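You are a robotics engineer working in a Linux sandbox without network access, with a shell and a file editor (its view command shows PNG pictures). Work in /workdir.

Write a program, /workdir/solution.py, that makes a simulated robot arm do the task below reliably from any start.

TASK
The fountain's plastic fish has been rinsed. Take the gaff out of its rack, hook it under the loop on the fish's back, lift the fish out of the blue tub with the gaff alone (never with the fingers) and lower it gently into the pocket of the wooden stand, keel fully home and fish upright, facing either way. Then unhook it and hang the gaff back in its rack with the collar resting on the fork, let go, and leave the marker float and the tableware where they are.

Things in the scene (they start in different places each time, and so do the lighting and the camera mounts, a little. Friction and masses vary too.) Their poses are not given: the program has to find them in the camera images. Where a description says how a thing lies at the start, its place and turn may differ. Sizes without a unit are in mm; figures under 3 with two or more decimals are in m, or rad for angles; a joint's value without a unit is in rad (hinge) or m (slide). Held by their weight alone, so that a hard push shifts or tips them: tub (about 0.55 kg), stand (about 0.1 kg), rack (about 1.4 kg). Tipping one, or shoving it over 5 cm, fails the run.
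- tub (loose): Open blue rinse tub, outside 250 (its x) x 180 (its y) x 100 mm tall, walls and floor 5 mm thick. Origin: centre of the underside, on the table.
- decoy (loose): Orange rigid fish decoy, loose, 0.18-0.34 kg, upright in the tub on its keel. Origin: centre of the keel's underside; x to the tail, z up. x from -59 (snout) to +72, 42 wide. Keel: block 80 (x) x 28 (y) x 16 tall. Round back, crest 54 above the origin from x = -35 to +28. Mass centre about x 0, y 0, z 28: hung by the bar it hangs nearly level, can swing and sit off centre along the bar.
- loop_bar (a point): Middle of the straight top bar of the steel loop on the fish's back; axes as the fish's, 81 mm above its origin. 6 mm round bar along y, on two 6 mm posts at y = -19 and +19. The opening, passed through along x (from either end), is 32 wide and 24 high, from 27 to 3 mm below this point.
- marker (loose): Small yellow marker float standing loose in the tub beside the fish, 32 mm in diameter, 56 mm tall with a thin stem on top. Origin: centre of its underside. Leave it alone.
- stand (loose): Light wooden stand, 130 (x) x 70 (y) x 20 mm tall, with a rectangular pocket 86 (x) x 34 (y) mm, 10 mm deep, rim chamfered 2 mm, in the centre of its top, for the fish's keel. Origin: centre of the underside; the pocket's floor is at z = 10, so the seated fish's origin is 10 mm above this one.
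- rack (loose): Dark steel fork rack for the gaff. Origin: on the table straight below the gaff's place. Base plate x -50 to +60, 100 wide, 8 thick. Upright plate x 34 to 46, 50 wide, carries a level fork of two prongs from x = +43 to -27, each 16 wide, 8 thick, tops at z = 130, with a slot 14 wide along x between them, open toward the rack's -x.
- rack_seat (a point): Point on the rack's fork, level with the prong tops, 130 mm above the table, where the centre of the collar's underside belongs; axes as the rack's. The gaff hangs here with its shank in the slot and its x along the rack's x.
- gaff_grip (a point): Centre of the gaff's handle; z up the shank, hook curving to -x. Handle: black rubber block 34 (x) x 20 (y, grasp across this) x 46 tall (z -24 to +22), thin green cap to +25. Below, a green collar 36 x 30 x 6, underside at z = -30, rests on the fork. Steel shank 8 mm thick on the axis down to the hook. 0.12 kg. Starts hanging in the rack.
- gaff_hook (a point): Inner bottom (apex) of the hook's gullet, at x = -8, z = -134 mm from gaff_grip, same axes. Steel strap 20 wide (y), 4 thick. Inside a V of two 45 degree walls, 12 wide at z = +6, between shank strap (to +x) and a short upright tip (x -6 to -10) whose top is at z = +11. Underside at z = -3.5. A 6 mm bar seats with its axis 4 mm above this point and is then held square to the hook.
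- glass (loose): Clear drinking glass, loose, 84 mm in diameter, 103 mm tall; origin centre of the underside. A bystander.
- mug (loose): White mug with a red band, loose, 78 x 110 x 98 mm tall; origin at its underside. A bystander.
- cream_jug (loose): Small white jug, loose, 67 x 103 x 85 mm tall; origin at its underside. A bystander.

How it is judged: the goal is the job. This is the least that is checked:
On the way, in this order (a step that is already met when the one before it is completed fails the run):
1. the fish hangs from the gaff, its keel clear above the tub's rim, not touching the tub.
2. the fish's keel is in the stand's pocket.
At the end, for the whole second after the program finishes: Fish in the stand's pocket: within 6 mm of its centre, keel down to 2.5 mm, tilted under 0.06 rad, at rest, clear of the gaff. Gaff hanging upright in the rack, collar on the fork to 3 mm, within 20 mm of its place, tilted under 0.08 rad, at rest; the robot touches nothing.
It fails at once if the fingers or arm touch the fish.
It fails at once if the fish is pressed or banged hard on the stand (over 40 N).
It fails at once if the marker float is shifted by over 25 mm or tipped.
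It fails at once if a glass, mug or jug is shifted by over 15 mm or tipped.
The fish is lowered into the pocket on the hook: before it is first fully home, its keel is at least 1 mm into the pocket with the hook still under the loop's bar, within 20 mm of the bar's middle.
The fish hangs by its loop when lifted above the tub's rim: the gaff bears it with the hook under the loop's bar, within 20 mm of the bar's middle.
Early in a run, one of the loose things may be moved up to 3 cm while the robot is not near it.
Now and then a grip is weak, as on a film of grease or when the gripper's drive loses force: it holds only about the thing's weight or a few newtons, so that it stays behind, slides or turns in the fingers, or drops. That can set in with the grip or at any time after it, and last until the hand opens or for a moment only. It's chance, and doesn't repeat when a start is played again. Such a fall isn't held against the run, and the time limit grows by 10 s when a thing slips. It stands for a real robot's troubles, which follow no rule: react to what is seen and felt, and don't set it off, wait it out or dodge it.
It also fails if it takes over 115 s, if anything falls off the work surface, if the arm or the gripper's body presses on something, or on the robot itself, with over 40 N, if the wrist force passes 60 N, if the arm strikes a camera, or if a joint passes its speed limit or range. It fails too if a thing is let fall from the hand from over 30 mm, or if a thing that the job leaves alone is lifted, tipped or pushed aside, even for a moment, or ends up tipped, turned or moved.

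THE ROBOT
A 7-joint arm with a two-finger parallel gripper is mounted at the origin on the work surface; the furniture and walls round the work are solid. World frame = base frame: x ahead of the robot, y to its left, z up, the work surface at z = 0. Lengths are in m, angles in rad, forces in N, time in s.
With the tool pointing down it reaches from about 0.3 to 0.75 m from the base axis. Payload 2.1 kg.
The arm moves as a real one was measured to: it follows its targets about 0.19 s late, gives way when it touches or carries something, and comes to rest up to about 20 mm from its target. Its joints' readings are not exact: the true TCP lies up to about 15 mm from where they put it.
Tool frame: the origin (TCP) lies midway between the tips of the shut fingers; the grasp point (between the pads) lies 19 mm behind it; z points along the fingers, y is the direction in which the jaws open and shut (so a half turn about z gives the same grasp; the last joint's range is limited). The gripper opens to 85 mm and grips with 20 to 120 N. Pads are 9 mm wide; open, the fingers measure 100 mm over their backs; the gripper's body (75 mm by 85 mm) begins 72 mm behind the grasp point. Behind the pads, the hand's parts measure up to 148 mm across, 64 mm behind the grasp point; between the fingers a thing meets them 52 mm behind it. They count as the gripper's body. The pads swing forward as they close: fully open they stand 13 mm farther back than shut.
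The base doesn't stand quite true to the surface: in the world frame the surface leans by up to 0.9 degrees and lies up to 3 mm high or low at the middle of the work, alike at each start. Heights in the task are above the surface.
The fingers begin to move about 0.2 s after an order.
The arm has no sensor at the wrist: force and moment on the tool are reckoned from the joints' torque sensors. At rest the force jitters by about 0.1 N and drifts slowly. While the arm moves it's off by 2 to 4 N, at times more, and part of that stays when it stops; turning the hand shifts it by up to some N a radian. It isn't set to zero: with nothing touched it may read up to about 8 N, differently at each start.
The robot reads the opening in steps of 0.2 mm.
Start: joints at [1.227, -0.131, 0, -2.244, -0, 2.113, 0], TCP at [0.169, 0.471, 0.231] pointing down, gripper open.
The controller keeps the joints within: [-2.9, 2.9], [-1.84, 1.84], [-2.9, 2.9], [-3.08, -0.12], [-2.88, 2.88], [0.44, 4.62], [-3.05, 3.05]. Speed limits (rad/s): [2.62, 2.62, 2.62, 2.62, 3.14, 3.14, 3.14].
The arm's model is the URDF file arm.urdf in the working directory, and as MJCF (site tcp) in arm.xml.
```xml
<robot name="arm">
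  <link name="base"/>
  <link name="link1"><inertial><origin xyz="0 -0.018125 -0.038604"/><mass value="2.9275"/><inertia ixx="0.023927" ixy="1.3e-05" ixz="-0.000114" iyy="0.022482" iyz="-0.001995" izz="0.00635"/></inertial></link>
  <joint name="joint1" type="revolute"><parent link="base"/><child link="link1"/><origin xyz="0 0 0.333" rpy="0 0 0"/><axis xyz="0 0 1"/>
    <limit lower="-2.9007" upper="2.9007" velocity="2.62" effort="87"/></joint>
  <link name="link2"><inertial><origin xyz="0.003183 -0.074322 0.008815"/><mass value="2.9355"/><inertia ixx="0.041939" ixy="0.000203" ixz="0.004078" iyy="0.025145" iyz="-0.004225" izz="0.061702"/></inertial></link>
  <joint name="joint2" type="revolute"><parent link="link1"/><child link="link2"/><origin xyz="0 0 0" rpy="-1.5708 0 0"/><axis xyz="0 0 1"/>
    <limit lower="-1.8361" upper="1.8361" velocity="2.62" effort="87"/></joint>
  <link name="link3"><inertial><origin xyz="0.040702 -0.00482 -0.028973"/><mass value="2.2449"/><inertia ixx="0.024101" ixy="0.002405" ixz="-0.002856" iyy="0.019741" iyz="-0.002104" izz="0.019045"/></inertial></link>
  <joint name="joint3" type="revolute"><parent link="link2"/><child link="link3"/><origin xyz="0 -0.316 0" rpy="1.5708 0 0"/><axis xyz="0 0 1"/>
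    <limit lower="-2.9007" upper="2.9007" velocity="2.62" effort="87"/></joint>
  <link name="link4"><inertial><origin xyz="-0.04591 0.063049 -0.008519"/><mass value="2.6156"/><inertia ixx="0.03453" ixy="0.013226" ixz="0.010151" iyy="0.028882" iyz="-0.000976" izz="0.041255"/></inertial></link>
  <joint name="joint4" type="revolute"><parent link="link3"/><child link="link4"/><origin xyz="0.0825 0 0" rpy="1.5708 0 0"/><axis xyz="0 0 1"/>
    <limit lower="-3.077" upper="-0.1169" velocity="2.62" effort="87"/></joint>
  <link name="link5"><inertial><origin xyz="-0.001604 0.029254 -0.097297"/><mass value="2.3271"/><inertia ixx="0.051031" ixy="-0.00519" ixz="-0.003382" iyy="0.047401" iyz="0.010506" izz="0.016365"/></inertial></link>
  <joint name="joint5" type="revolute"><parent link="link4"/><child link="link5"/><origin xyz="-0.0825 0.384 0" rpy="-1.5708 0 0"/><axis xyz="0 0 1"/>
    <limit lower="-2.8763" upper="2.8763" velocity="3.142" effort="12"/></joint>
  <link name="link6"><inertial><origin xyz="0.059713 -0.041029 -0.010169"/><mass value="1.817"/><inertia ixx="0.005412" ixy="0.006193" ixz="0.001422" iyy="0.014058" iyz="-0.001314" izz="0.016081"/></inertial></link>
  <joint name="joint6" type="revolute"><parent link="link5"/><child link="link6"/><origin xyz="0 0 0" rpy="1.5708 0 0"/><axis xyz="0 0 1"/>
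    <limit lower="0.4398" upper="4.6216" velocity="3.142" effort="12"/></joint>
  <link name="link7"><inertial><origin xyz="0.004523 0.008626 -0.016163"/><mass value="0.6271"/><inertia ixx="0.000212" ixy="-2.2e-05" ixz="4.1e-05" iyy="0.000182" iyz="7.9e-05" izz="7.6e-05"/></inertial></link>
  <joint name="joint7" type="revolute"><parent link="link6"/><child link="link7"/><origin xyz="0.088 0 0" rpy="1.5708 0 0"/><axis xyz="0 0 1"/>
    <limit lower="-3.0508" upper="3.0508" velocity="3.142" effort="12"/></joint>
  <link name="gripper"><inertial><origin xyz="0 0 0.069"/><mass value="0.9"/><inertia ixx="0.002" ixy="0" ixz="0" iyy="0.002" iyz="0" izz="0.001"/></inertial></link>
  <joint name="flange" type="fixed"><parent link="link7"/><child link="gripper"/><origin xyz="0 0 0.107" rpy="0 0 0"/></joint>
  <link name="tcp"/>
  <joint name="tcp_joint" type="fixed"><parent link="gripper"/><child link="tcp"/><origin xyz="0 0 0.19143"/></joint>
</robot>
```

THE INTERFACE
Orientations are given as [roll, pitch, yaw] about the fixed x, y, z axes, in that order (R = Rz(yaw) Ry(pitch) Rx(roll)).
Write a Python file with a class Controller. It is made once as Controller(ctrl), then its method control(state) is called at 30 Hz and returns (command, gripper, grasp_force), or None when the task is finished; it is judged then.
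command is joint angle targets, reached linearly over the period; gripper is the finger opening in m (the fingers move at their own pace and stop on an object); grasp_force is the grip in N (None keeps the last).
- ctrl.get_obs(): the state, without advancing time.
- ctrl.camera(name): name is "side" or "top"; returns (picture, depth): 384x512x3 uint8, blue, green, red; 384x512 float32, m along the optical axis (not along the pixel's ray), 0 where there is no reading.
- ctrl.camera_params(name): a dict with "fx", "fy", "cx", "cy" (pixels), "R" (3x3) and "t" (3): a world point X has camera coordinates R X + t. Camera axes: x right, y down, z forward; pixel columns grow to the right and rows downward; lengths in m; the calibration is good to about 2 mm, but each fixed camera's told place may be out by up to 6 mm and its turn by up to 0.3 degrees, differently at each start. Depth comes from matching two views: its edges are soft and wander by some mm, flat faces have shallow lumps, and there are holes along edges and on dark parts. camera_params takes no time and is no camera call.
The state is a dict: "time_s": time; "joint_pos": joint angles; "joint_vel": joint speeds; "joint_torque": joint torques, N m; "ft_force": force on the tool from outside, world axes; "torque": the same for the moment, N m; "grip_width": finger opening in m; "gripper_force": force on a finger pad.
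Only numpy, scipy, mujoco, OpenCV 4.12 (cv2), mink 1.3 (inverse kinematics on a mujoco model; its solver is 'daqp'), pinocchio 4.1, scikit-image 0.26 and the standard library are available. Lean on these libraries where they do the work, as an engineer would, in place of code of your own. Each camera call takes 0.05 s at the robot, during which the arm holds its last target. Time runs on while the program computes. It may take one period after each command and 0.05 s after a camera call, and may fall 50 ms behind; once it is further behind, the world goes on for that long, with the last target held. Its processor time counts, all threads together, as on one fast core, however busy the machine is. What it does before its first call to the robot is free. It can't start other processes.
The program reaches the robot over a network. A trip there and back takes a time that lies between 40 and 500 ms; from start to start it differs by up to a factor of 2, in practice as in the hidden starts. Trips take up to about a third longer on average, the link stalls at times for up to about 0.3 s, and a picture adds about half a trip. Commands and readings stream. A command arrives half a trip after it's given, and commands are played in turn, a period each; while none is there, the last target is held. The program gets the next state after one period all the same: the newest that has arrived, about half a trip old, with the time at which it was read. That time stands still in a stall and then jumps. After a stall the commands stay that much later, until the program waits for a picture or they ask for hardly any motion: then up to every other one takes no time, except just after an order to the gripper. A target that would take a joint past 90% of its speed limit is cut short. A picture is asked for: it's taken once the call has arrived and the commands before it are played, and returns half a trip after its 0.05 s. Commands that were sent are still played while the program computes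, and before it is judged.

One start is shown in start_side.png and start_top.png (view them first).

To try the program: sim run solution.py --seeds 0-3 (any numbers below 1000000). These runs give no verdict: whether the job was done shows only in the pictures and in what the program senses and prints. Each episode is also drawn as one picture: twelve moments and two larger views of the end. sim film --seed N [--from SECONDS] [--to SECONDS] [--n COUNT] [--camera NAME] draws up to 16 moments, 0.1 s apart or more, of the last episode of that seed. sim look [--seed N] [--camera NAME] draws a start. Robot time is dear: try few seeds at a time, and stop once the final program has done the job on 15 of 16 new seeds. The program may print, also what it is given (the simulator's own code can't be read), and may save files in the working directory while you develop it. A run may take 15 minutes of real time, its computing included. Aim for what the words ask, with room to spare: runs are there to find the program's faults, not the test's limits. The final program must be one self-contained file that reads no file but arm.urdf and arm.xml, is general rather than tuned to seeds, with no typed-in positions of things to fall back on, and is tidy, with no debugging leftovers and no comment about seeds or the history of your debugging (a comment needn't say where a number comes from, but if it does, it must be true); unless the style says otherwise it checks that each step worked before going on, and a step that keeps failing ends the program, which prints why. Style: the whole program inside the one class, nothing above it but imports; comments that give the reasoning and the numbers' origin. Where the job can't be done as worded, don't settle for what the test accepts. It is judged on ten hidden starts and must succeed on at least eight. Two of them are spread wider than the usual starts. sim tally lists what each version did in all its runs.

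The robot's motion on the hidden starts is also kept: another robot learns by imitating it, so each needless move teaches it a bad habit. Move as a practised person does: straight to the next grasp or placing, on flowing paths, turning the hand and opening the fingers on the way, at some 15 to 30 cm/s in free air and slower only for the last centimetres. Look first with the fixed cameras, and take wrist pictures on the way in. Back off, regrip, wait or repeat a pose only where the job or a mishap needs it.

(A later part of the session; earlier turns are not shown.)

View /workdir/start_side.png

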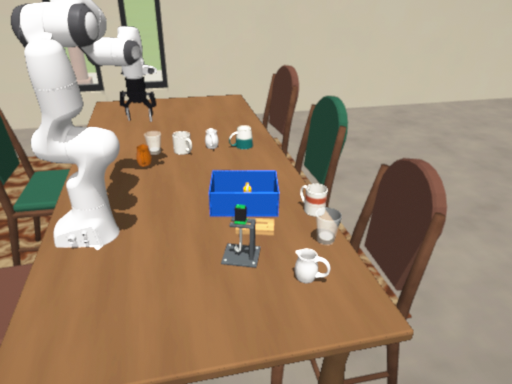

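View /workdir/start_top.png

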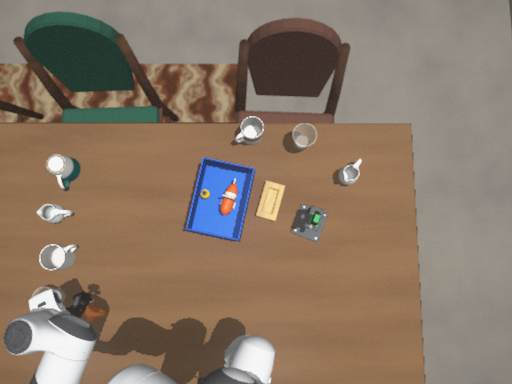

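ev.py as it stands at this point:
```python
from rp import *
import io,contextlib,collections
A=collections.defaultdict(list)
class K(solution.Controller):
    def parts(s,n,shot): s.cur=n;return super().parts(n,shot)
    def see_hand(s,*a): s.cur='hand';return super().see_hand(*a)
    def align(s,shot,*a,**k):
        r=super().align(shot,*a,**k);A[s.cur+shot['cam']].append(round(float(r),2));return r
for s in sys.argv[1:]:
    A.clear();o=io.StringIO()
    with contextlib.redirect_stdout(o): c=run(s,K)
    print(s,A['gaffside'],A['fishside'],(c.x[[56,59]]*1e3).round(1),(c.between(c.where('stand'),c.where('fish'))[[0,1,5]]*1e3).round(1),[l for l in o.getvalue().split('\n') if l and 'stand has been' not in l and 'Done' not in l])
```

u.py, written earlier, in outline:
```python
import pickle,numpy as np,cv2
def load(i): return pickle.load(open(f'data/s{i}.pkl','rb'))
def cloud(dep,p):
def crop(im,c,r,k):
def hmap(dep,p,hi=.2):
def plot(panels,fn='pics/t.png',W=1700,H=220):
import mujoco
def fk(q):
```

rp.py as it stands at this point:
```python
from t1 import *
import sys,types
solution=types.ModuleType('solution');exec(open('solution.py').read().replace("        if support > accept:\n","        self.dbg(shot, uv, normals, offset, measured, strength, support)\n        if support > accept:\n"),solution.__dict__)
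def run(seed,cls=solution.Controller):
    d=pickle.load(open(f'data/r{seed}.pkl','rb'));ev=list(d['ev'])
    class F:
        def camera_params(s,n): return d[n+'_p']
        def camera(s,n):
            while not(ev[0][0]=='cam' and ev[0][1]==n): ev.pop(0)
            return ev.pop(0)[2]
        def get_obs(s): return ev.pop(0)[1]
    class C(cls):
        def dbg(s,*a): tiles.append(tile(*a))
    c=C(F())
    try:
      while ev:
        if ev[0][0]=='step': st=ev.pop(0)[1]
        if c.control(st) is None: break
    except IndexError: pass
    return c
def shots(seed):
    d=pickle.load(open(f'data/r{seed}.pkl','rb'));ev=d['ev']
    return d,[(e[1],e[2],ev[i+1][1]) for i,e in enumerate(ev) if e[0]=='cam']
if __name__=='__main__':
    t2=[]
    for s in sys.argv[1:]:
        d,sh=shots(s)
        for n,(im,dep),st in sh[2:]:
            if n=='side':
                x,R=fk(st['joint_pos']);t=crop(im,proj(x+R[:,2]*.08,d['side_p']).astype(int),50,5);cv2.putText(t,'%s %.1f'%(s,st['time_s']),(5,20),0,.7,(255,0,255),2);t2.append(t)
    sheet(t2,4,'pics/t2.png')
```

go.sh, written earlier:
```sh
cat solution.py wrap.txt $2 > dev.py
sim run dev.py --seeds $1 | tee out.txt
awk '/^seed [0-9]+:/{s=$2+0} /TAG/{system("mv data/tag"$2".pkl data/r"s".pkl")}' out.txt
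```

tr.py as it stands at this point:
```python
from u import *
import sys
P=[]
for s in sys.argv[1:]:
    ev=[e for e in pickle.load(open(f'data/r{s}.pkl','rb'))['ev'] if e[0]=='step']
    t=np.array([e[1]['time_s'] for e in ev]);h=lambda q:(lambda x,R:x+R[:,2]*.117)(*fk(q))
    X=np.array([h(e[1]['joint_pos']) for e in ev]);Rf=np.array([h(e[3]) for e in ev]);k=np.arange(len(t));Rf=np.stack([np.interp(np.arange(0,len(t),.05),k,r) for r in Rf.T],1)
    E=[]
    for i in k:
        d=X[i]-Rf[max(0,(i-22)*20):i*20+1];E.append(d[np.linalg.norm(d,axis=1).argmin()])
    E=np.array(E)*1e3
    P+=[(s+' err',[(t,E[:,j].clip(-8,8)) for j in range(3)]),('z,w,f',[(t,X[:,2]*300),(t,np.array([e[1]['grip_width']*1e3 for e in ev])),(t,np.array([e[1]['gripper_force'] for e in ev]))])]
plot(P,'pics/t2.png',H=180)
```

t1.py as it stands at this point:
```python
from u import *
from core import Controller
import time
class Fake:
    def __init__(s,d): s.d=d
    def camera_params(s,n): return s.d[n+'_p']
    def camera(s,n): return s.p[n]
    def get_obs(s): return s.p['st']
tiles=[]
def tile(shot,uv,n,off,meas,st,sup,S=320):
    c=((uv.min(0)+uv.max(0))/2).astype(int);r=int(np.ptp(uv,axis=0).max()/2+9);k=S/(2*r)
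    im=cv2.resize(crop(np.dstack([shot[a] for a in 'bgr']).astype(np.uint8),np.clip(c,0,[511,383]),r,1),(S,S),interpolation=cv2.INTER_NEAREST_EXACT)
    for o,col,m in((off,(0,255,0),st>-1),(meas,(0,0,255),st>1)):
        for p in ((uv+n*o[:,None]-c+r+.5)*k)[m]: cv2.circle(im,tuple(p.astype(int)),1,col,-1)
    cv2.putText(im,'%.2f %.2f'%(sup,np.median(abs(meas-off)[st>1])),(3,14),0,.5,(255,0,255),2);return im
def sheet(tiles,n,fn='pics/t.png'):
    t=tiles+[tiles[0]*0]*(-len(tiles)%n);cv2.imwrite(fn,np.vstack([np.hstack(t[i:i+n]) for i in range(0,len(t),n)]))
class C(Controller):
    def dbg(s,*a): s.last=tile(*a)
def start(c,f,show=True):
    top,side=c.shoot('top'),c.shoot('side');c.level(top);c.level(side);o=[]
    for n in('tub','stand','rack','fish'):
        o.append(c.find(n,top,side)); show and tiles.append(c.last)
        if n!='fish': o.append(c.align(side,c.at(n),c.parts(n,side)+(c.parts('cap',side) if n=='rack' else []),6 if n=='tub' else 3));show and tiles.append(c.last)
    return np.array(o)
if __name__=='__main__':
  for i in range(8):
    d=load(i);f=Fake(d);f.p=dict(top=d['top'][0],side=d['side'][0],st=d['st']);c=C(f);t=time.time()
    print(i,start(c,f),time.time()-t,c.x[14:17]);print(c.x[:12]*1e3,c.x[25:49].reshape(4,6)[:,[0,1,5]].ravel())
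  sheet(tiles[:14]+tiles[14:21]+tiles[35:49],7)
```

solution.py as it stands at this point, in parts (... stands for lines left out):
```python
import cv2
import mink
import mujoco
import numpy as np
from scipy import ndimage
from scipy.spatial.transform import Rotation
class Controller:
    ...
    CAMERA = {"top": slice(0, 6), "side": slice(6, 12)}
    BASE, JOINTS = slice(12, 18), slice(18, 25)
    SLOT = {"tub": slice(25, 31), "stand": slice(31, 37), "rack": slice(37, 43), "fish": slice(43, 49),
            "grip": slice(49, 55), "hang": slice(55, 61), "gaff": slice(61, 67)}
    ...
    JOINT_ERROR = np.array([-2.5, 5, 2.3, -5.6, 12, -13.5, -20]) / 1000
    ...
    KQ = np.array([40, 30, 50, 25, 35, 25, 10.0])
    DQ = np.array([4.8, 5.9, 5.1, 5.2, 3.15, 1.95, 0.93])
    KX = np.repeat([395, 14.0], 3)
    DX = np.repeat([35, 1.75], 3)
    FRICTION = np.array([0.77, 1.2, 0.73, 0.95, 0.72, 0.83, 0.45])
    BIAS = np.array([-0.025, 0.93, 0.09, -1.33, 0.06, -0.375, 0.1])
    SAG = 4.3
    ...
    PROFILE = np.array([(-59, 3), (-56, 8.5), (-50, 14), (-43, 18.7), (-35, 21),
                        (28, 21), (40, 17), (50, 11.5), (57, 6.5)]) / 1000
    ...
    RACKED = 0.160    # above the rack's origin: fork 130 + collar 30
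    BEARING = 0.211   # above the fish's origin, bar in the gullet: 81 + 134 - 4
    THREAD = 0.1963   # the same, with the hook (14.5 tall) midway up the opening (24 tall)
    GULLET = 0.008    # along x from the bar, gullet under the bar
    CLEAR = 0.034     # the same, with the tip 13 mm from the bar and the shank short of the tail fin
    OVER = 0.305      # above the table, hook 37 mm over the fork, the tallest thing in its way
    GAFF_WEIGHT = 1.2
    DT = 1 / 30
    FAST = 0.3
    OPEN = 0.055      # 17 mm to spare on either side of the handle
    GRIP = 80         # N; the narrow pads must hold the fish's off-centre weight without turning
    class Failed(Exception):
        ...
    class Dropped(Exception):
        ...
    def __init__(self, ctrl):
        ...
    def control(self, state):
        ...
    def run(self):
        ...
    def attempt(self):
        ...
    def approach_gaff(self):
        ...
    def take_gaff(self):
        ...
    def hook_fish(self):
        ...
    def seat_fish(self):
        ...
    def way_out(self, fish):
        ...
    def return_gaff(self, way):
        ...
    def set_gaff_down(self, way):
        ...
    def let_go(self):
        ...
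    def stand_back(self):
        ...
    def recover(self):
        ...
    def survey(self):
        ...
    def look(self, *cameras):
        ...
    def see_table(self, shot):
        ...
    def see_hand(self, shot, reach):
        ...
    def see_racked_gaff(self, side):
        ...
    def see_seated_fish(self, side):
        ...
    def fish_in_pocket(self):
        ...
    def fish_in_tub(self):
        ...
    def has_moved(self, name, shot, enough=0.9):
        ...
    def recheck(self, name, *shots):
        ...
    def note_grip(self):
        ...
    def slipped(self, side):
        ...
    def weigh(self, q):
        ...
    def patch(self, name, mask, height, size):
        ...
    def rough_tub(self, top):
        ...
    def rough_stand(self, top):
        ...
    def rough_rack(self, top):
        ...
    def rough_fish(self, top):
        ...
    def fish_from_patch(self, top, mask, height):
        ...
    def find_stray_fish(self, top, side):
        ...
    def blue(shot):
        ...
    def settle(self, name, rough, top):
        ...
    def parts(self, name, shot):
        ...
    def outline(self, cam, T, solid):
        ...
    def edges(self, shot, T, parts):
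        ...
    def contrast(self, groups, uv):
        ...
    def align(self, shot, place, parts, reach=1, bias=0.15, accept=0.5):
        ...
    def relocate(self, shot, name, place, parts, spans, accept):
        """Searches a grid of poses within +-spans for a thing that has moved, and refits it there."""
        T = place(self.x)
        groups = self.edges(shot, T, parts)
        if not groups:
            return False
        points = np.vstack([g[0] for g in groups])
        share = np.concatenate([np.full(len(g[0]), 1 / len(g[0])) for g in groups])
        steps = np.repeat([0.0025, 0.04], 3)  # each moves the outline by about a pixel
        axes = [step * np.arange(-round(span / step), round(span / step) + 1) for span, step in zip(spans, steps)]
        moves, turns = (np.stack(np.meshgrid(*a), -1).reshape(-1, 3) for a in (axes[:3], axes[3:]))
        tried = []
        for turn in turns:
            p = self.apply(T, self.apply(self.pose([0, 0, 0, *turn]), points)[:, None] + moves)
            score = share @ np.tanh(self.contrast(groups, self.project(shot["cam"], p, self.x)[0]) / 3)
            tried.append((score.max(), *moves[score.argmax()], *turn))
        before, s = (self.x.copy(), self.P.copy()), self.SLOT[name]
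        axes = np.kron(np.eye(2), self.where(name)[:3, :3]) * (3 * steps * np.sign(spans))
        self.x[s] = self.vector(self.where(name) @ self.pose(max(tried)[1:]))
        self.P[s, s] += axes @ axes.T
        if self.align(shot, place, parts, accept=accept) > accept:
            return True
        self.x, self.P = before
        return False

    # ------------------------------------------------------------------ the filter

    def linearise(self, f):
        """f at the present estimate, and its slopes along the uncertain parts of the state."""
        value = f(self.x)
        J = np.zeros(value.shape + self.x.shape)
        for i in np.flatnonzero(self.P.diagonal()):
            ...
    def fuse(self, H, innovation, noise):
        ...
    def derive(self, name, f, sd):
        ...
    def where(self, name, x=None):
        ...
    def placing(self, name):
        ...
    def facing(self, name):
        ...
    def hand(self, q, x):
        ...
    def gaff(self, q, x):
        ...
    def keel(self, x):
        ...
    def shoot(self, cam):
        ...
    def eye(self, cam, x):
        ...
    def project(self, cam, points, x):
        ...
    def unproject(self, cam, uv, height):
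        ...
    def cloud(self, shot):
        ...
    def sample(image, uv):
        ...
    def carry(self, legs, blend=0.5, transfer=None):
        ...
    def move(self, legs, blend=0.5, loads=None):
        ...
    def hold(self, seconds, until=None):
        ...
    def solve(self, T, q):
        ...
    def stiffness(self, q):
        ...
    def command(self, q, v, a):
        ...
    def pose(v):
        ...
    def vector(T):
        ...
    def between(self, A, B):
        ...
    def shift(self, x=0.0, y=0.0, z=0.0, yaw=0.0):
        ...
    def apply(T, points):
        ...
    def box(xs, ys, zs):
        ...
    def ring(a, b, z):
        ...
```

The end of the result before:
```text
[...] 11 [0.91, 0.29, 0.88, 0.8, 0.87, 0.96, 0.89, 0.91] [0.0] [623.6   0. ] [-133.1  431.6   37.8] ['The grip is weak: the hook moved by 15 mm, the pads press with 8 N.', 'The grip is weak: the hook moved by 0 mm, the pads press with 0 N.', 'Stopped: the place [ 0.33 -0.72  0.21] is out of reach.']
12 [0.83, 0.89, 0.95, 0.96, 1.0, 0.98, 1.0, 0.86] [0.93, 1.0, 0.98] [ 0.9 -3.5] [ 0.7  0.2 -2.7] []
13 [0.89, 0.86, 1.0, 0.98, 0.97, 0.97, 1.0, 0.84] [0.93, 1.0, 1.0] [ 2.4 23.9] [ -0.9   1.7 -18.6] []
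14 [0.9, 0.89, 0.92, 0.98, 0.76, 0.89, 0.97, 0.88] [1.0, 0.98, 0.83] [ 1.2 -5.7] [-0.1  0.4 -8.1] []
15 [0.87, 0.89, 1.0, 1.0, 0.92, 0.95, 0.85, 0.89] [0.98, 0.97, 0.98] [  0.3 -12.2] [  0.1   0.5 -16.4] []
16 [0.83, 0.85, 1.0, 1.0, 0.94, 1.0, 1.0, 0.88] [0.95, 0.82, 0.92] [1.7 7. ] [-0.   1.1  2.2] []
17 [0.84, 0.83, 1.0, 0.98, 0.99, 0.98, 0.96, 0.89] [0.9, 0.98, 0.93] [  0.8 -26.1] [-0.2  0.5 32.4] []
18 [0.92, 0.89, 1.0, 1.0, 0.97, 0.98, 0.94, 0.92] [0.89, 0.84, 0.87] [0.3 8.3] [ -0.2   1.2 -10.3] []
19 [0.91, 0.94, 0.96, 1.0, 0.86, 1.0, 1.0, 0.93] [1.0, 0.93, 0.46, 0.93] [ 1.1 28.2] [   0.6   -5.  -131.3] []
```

```bash
cd /workdir; python - <<'E'
s=open('solution.py').read()
a=s.index("        before, s = (self.x.copy()");b=s.index("    # ------------------------------------------------------------------ the filter")
s=s[:a]+'''        s, old = self.SLOT[name], self.where(name)
        doubt = np.kron(np.eye(2), old[:3, :3]) * (3 * steps * np.sign(spans))
        before = best = self.x, self.P
        for _, *change in sorted(tried, reverse=True)[:5]:
            self.x, self.P = before[0].copy(), before[1].copy()
            self.x[s] = self.vector(old @ self.pose(change))
            self.P[s, s] += doubt @ doubt.T
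            support = self.align(shot, place, parts, accept=accept)
            if support > accept:
                best, accept = (self.x, self.P), support
            if support > 0.9:
                break
        self.x, self.P = best
        return best is not before

'''+s[b:]
open('solution.py','w').write(s)
E
python ev.py 6 19 2>/dev/null
python - <<'E'
from u import *
for s in range(20):
    ev=[e for e in pickle.load(open(f'data/r{s}.pkl','rb'))['ev'] if e[0]=='step' and e[2] is not None]
    t=[round(e[1]['time_s'],1) for e in ev if e[2][1]==0 and .012<e[1]['grip_width']<.021 and e[1]['gripper_force']<70]
    if t: print(s,t[0],t[-1],len(t))
E
cat epi.txt > inj.txt; cat >> inj.txt <<'E'

Epi=Controller
class Controller(Epi):
    done=False
    def mode(s): return {'-0.014474':'pocket','-0.019984':'table','-0.008632':'loop','-0.019156':'carry','-0.017334':'back'}['%.6f'%s.lens['top']['t'][0]]
    fuse_=None
    def arm(s,m,n):
        if s.mode()==m and not s.done: s.done=True; s.fuse_=n
    def seat_fish(s):
        if s.mode()=='pocket' and not s.done: s.done=True; s.x[32]+=.009
        s.arm('carry',50); return Epi.seat_fish(s)
    def hook_fish(s): s.arm('table',45); s.arm('loop',140); return Epi.hook_fish(s)
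    def return_gaff(s,w): s.arm('back',62); return Epi.return_gaff(s,w)
    def command(s,*a):
        q,w,f=Epi.command(s,*a)
        if s.fuse_ is not None:
            s.fuse_-=1
            if -12<s.fuse_<0: w=.0215
        return q,w,f
E
bash go.sh 0-4 inj.txt; cat > last.py <<'E'
from rp import *
T=[]
for s in sys.argv[1:]:
    d,sh=shots(s);T.append(np.vstack([cv2.resize([x for x in sh if x[0]==n][-1][1][0][100:320,150:400],None,fx=2,fy=2) for n in('top','side')]))
cv2.imwrite('pics/t.png',np.hstack(T))
E
python last.py 1 2 3 4
```

View /workdir/pics/t.png

```text
4 6.5 6.5 1
6 7.3 12.1 27
7 7.2 7.2 1
8 7.1 7.1 1
9 7.0 7.0 1
10 7.2 7.2 1
11 8.1 9.4 28
12 6.9 6.9 1
14 6.2 6.2 1
16 7.2 7.2 1
18 6.9 6.9 1
seed 0: ran (41.49 s, 0.4 s of it while the program computed)
  : {'wrist_N': 18.02, 'joint_speed': 0.35}
    The stand has been moved; following it.
    The keel is not home: lifting the fish aside for a new look at the stand.
    The stand has been moved; following it.
    The fish was disturbed as the hook left it.
    Stopped: the gaff is not in its rack.
    t=37.6 lags [0.6, 0.6, 0.4, 0.2, 0.5, 0.4, 5.1, 0.5, 0.3, 2.2, 15.5, 1.2] w 2.5 grip [ 0.9 16.3  1. ] hang [  1. -31.] sidefish [ -9.1 -43.1  90.5]
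    handT:0.72 stanT:0.28 stanT:0.33 fishS:0.34 fishS:0.00 fishS:0.67 fishS:0.68 gaffS:0.12 gaffS:0.22 gaffS:0.15 gaffS:0.25 gaffS:0.28 gaffS:0.21
    TRUTH False fish [-22.8 -50.4  10.   16.6] stand moved [21.5 -4.2  6.7] gaff [  0. 160.   0.]
seed 1: ran (23.26 s, 0.29 s of it while the program computed)
  : {'wrist_N': 3.67, 'joint_speed': 0.46}
    The gaff slipped out of the fingers.
    Stopped: the gaff is not in its rack.
    t=18.8 lags [0.9, 0.9, 0.3, 1.0, 1.1] w 2.5 grip [ 1.  16.4  3. ] hang [0. 0.] sidefish [-123.9  302.4  497.1]
    handT:0.71 handT:0.69 handT:0.72 handT:0.69 stanT:0.07 handT:0.75 gaffS:0.03 gaffS:0.34 gaffS:0.41 gaffS:0.36 gaffS:0.35 gaffS:0.34
    TRUTH True fish [-123.4  302.8    5.   497.3] stand moved [-0.1  0.  -0.3] gaff [  0. 160.   0.]
seed 2: ran (24.93 s, 0.33 s of it while the program computed)
  : {'wrist_N': 3.92, 'joint_speed': 0.36}
    The stand has been moved; following it.
    The gaff slipped out of the fingers.
    Stopped: the gaff is not in its rack.
    t=20.8 lags [0.7, 0.8, 0.5, 0.4, 0.8, 0.7] w 2.5 grip [ 0.7 18.  -1.8] hang [0. 0.] sidefish [-90.8 332.8 -36.4]
    stanT:0.02 handT:0.73 gaffS:0.03 gaffS:0.24 gaffS:0.18 gaffS:0.29 gaffS:0.28 gaffS:0.29
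    TRUTH True fish [-92.  332.9   5.  -31.8] stand moved [ 0.2  0.5 -6.2] gaff [ -0. 160.   0.]
seed 3: ran (28.52 s, 0.33 s of it while the program computed)
  : {'wrist_N': 4.06, 'joint_speed': 0.31}
    The stand has been moved; following it.
    The gaff slipped out of the fingers.
    Stopped: the gaff is not in its rack.
    t=24.2 lags [0.8, 0.9, 0.9, 0.3, 1.5, 0.9, 0.8] w 1.8 grip [ 1.6 16.7  0.6] hang [-0.2  0. ] sidefish [-47.   53.9 115.7]
    handT:0.74 stanT:0.00 handT:0.71 gaffS:0.20 gaffS:0.17 gaffS:0.25 gaffS:0.26 gaffS:0.25 gaffS:0.32
    TRUTH True fish [-48.5  53.2   3.4 123. ] stand moved [ 1.   0.4 -7.1] gaff [ -0. 160.   0.]
seed 4: ran (35.18 s, 0.34 s of it while the program computed)
  : {'wrist_N': 4.2, 'joint_speed': 0.44}
    The stand has been moved; following it.
    The gaff slipped out of the fingers.
    Stopped: the gaff is not in its rack.
    t=31.3 lags [0.8, 0.8, 0.4, 0.2, 1.2, 0.7, 1.2, 1.0, 0.8] w 2.0 grip [ 0.1 17.  -0.5] hang [  0.7 -34.5] sidefish [-0.8  1.   6.2]
    handT:0.72 stanT:0.01 handT:0.68 handT:0.66 gaffS:0.07 gaffS:0.33 gaffS:0.33 gaffS:0.19 gaffS:0.33 gaffS:0.33
    TRUTH True fish [-1.4  1.4 10.1  5.7] stand moved [ 0.2 -0.1  0.4] gaff [ -0. 160.   0.]
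5 run
Traceback (most recent call last):
  File "/workdir/last.py", line 1, in <module>
    from rp import *
  File "/workdir/rp.py", line 3, in <module>
    solution=types.ModuleType('solution');exec(open('solution.py').read().replace("        if support > accept:\n","        self.dbg(shot, uv, normals, offset, measured, strength, support)\n        if support > accept:\n"),solution.__dict__)
                                          ~~~~^^^^^^^^^^^^^^^^^^^^^^^^^^^^^^^^^^^^^^^^^^^^^^^^^^^^^^^^^^^^^^^^^^^^^^^^^^^^^^^^^^^^^^^^^^^^^^^^^^^^^^^^^^^^^^^^^^^^^^^^^^^^^^^^^^^^^^^^^^^^^^^^^^^^^^^^^^^^^^^^^^^^^^^^^^^^^^^^^^^^^^^^^^^^^^^^^^^
  File "<string>", line 678
    if support > 0.9:
                     ^
IndentationError: unindent does not match any outer indentation level
```

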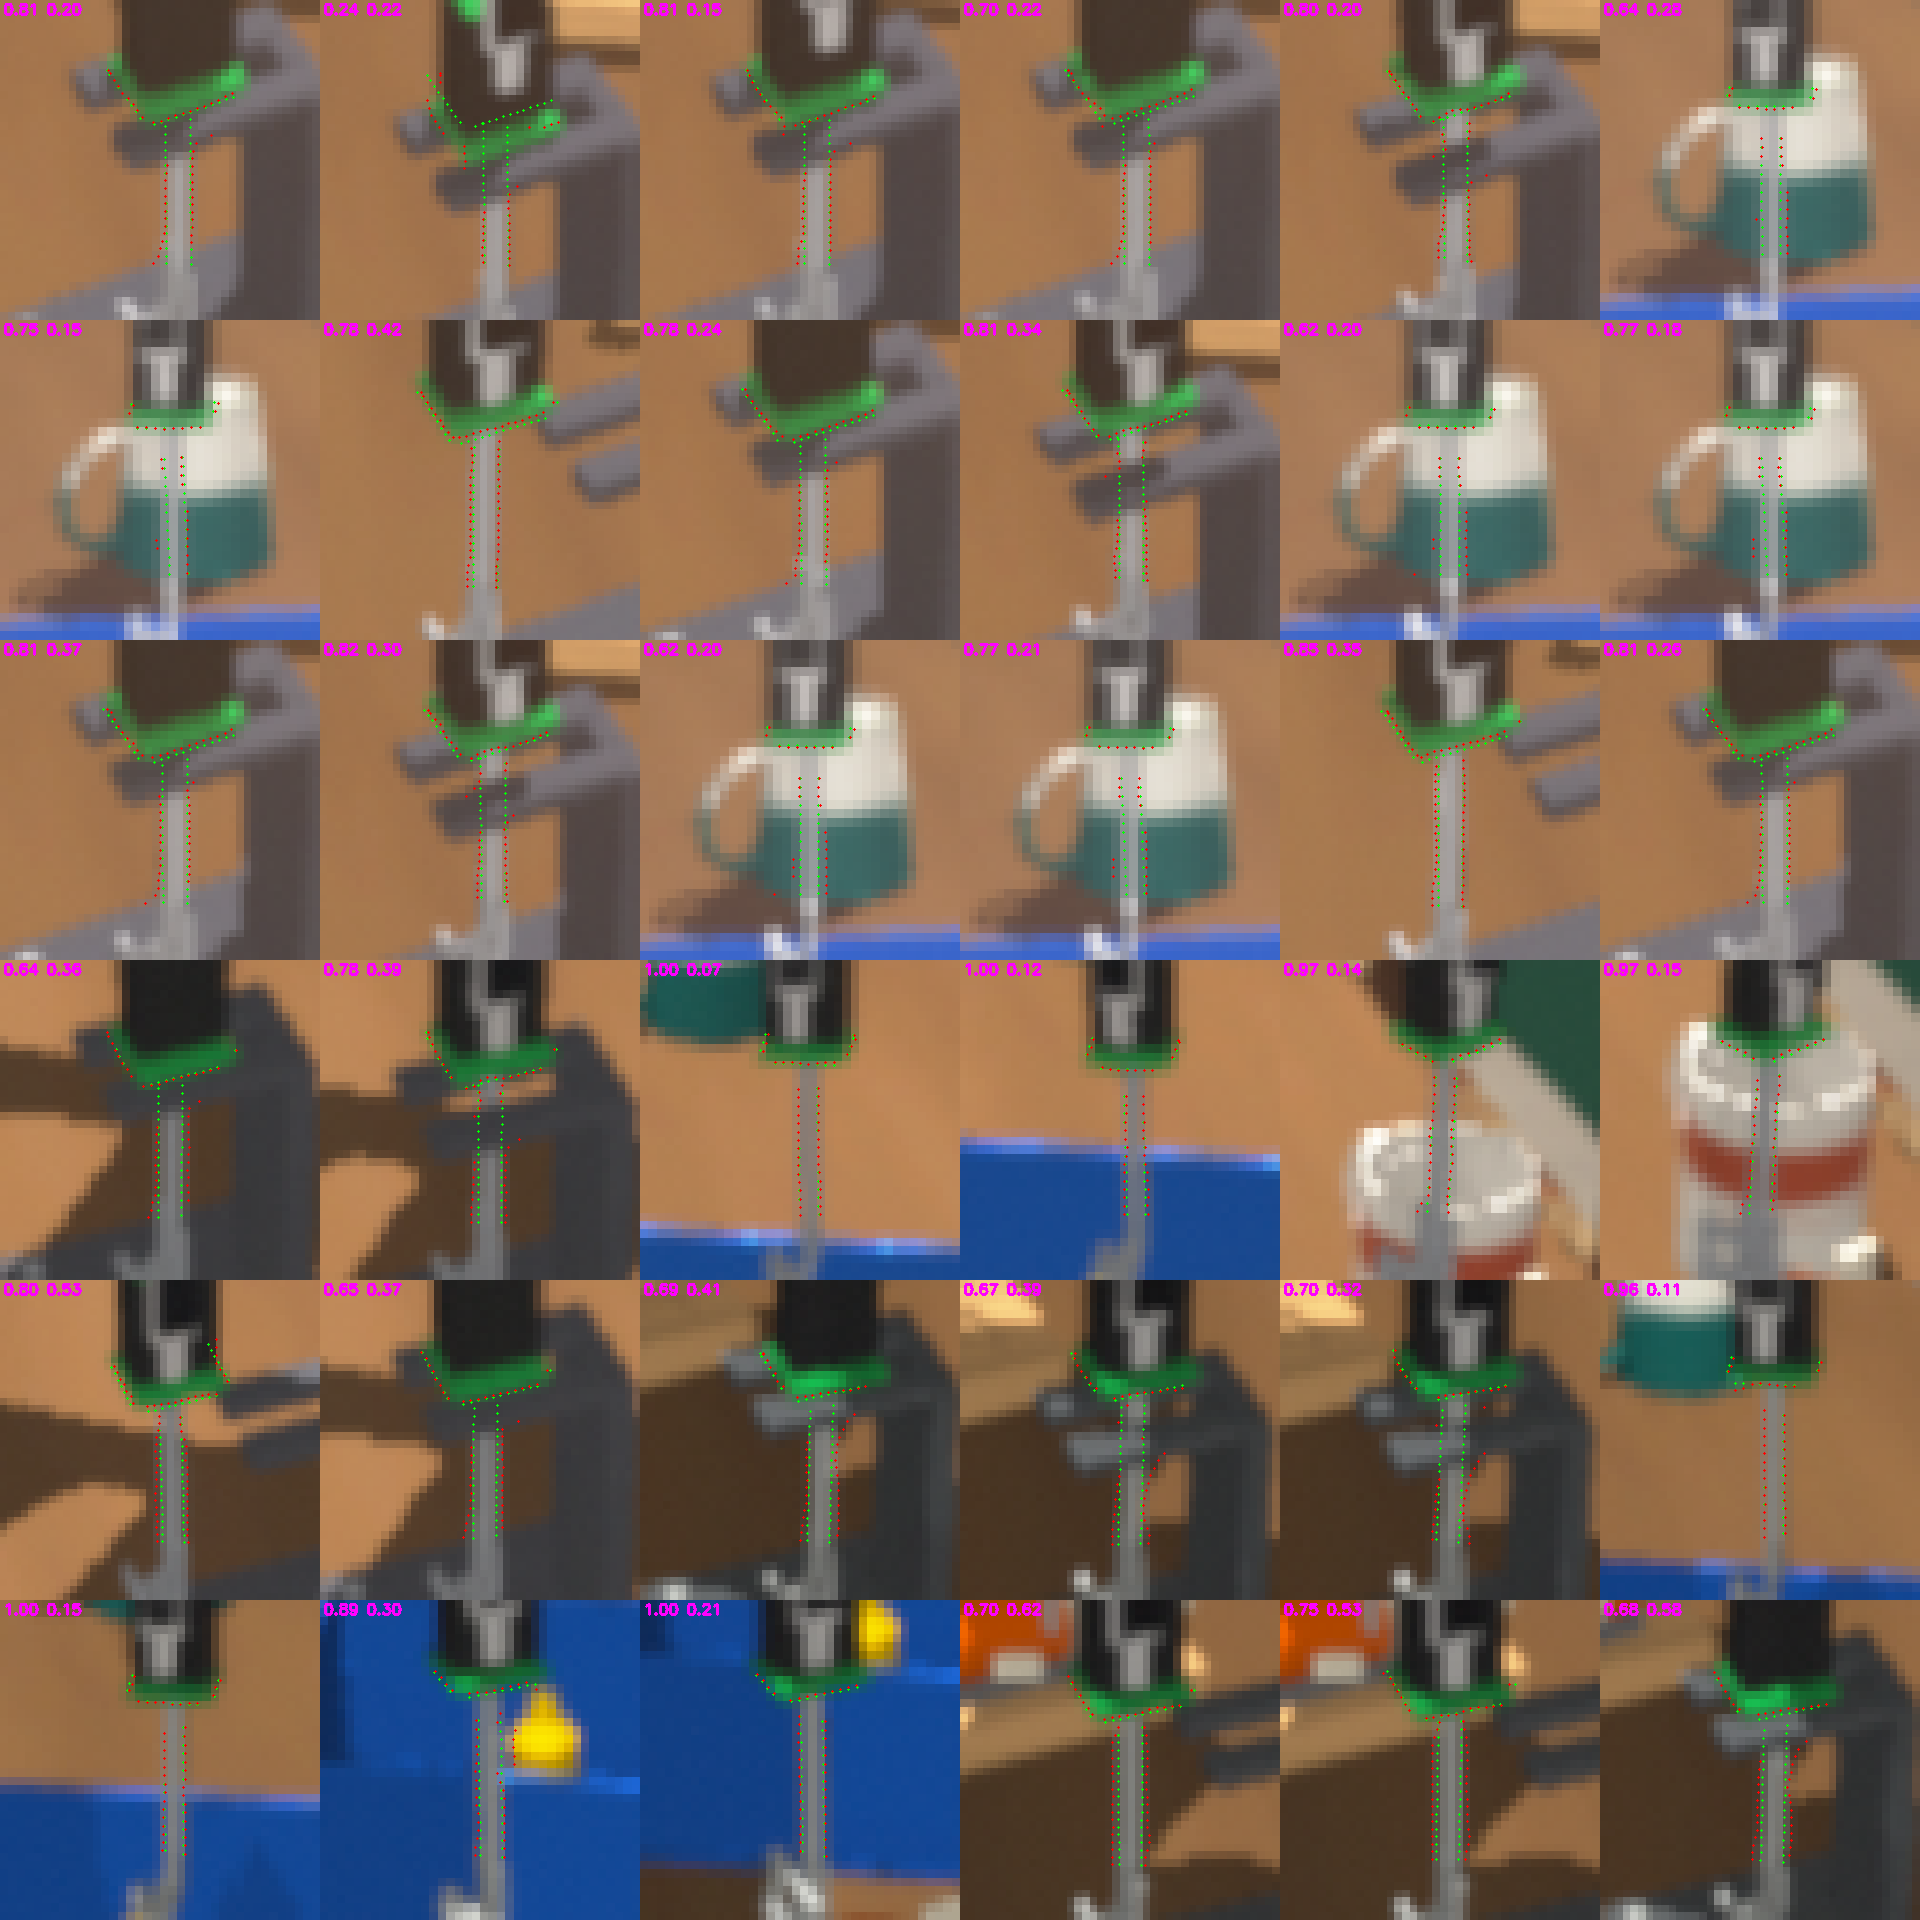

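```bash
cd /workdir; sed -i 's/if support > accept:\\n"),solution/if support > accept:\\n",1),solution/' rp.py; python ev.py 6; python rp.py 0; python last.py 1 2 3 4
```

View /workdir/pics/t.png

View /workdir/pics/t2.png

```text
6 [0.87, 0.34, 0.79, 0.85, 0.88, 0.75, 0.88, 0.87, 0.82, 0.98, 0.95, 0.92, 0.95, 1.0, 0.91] [0.94, 0.94, 0.85] [ 0.7 -5.2] [-0.3  0.8 12.6] ['The grip is weak: the hook moved by 17 mm, the pads press with 6 N.']
```

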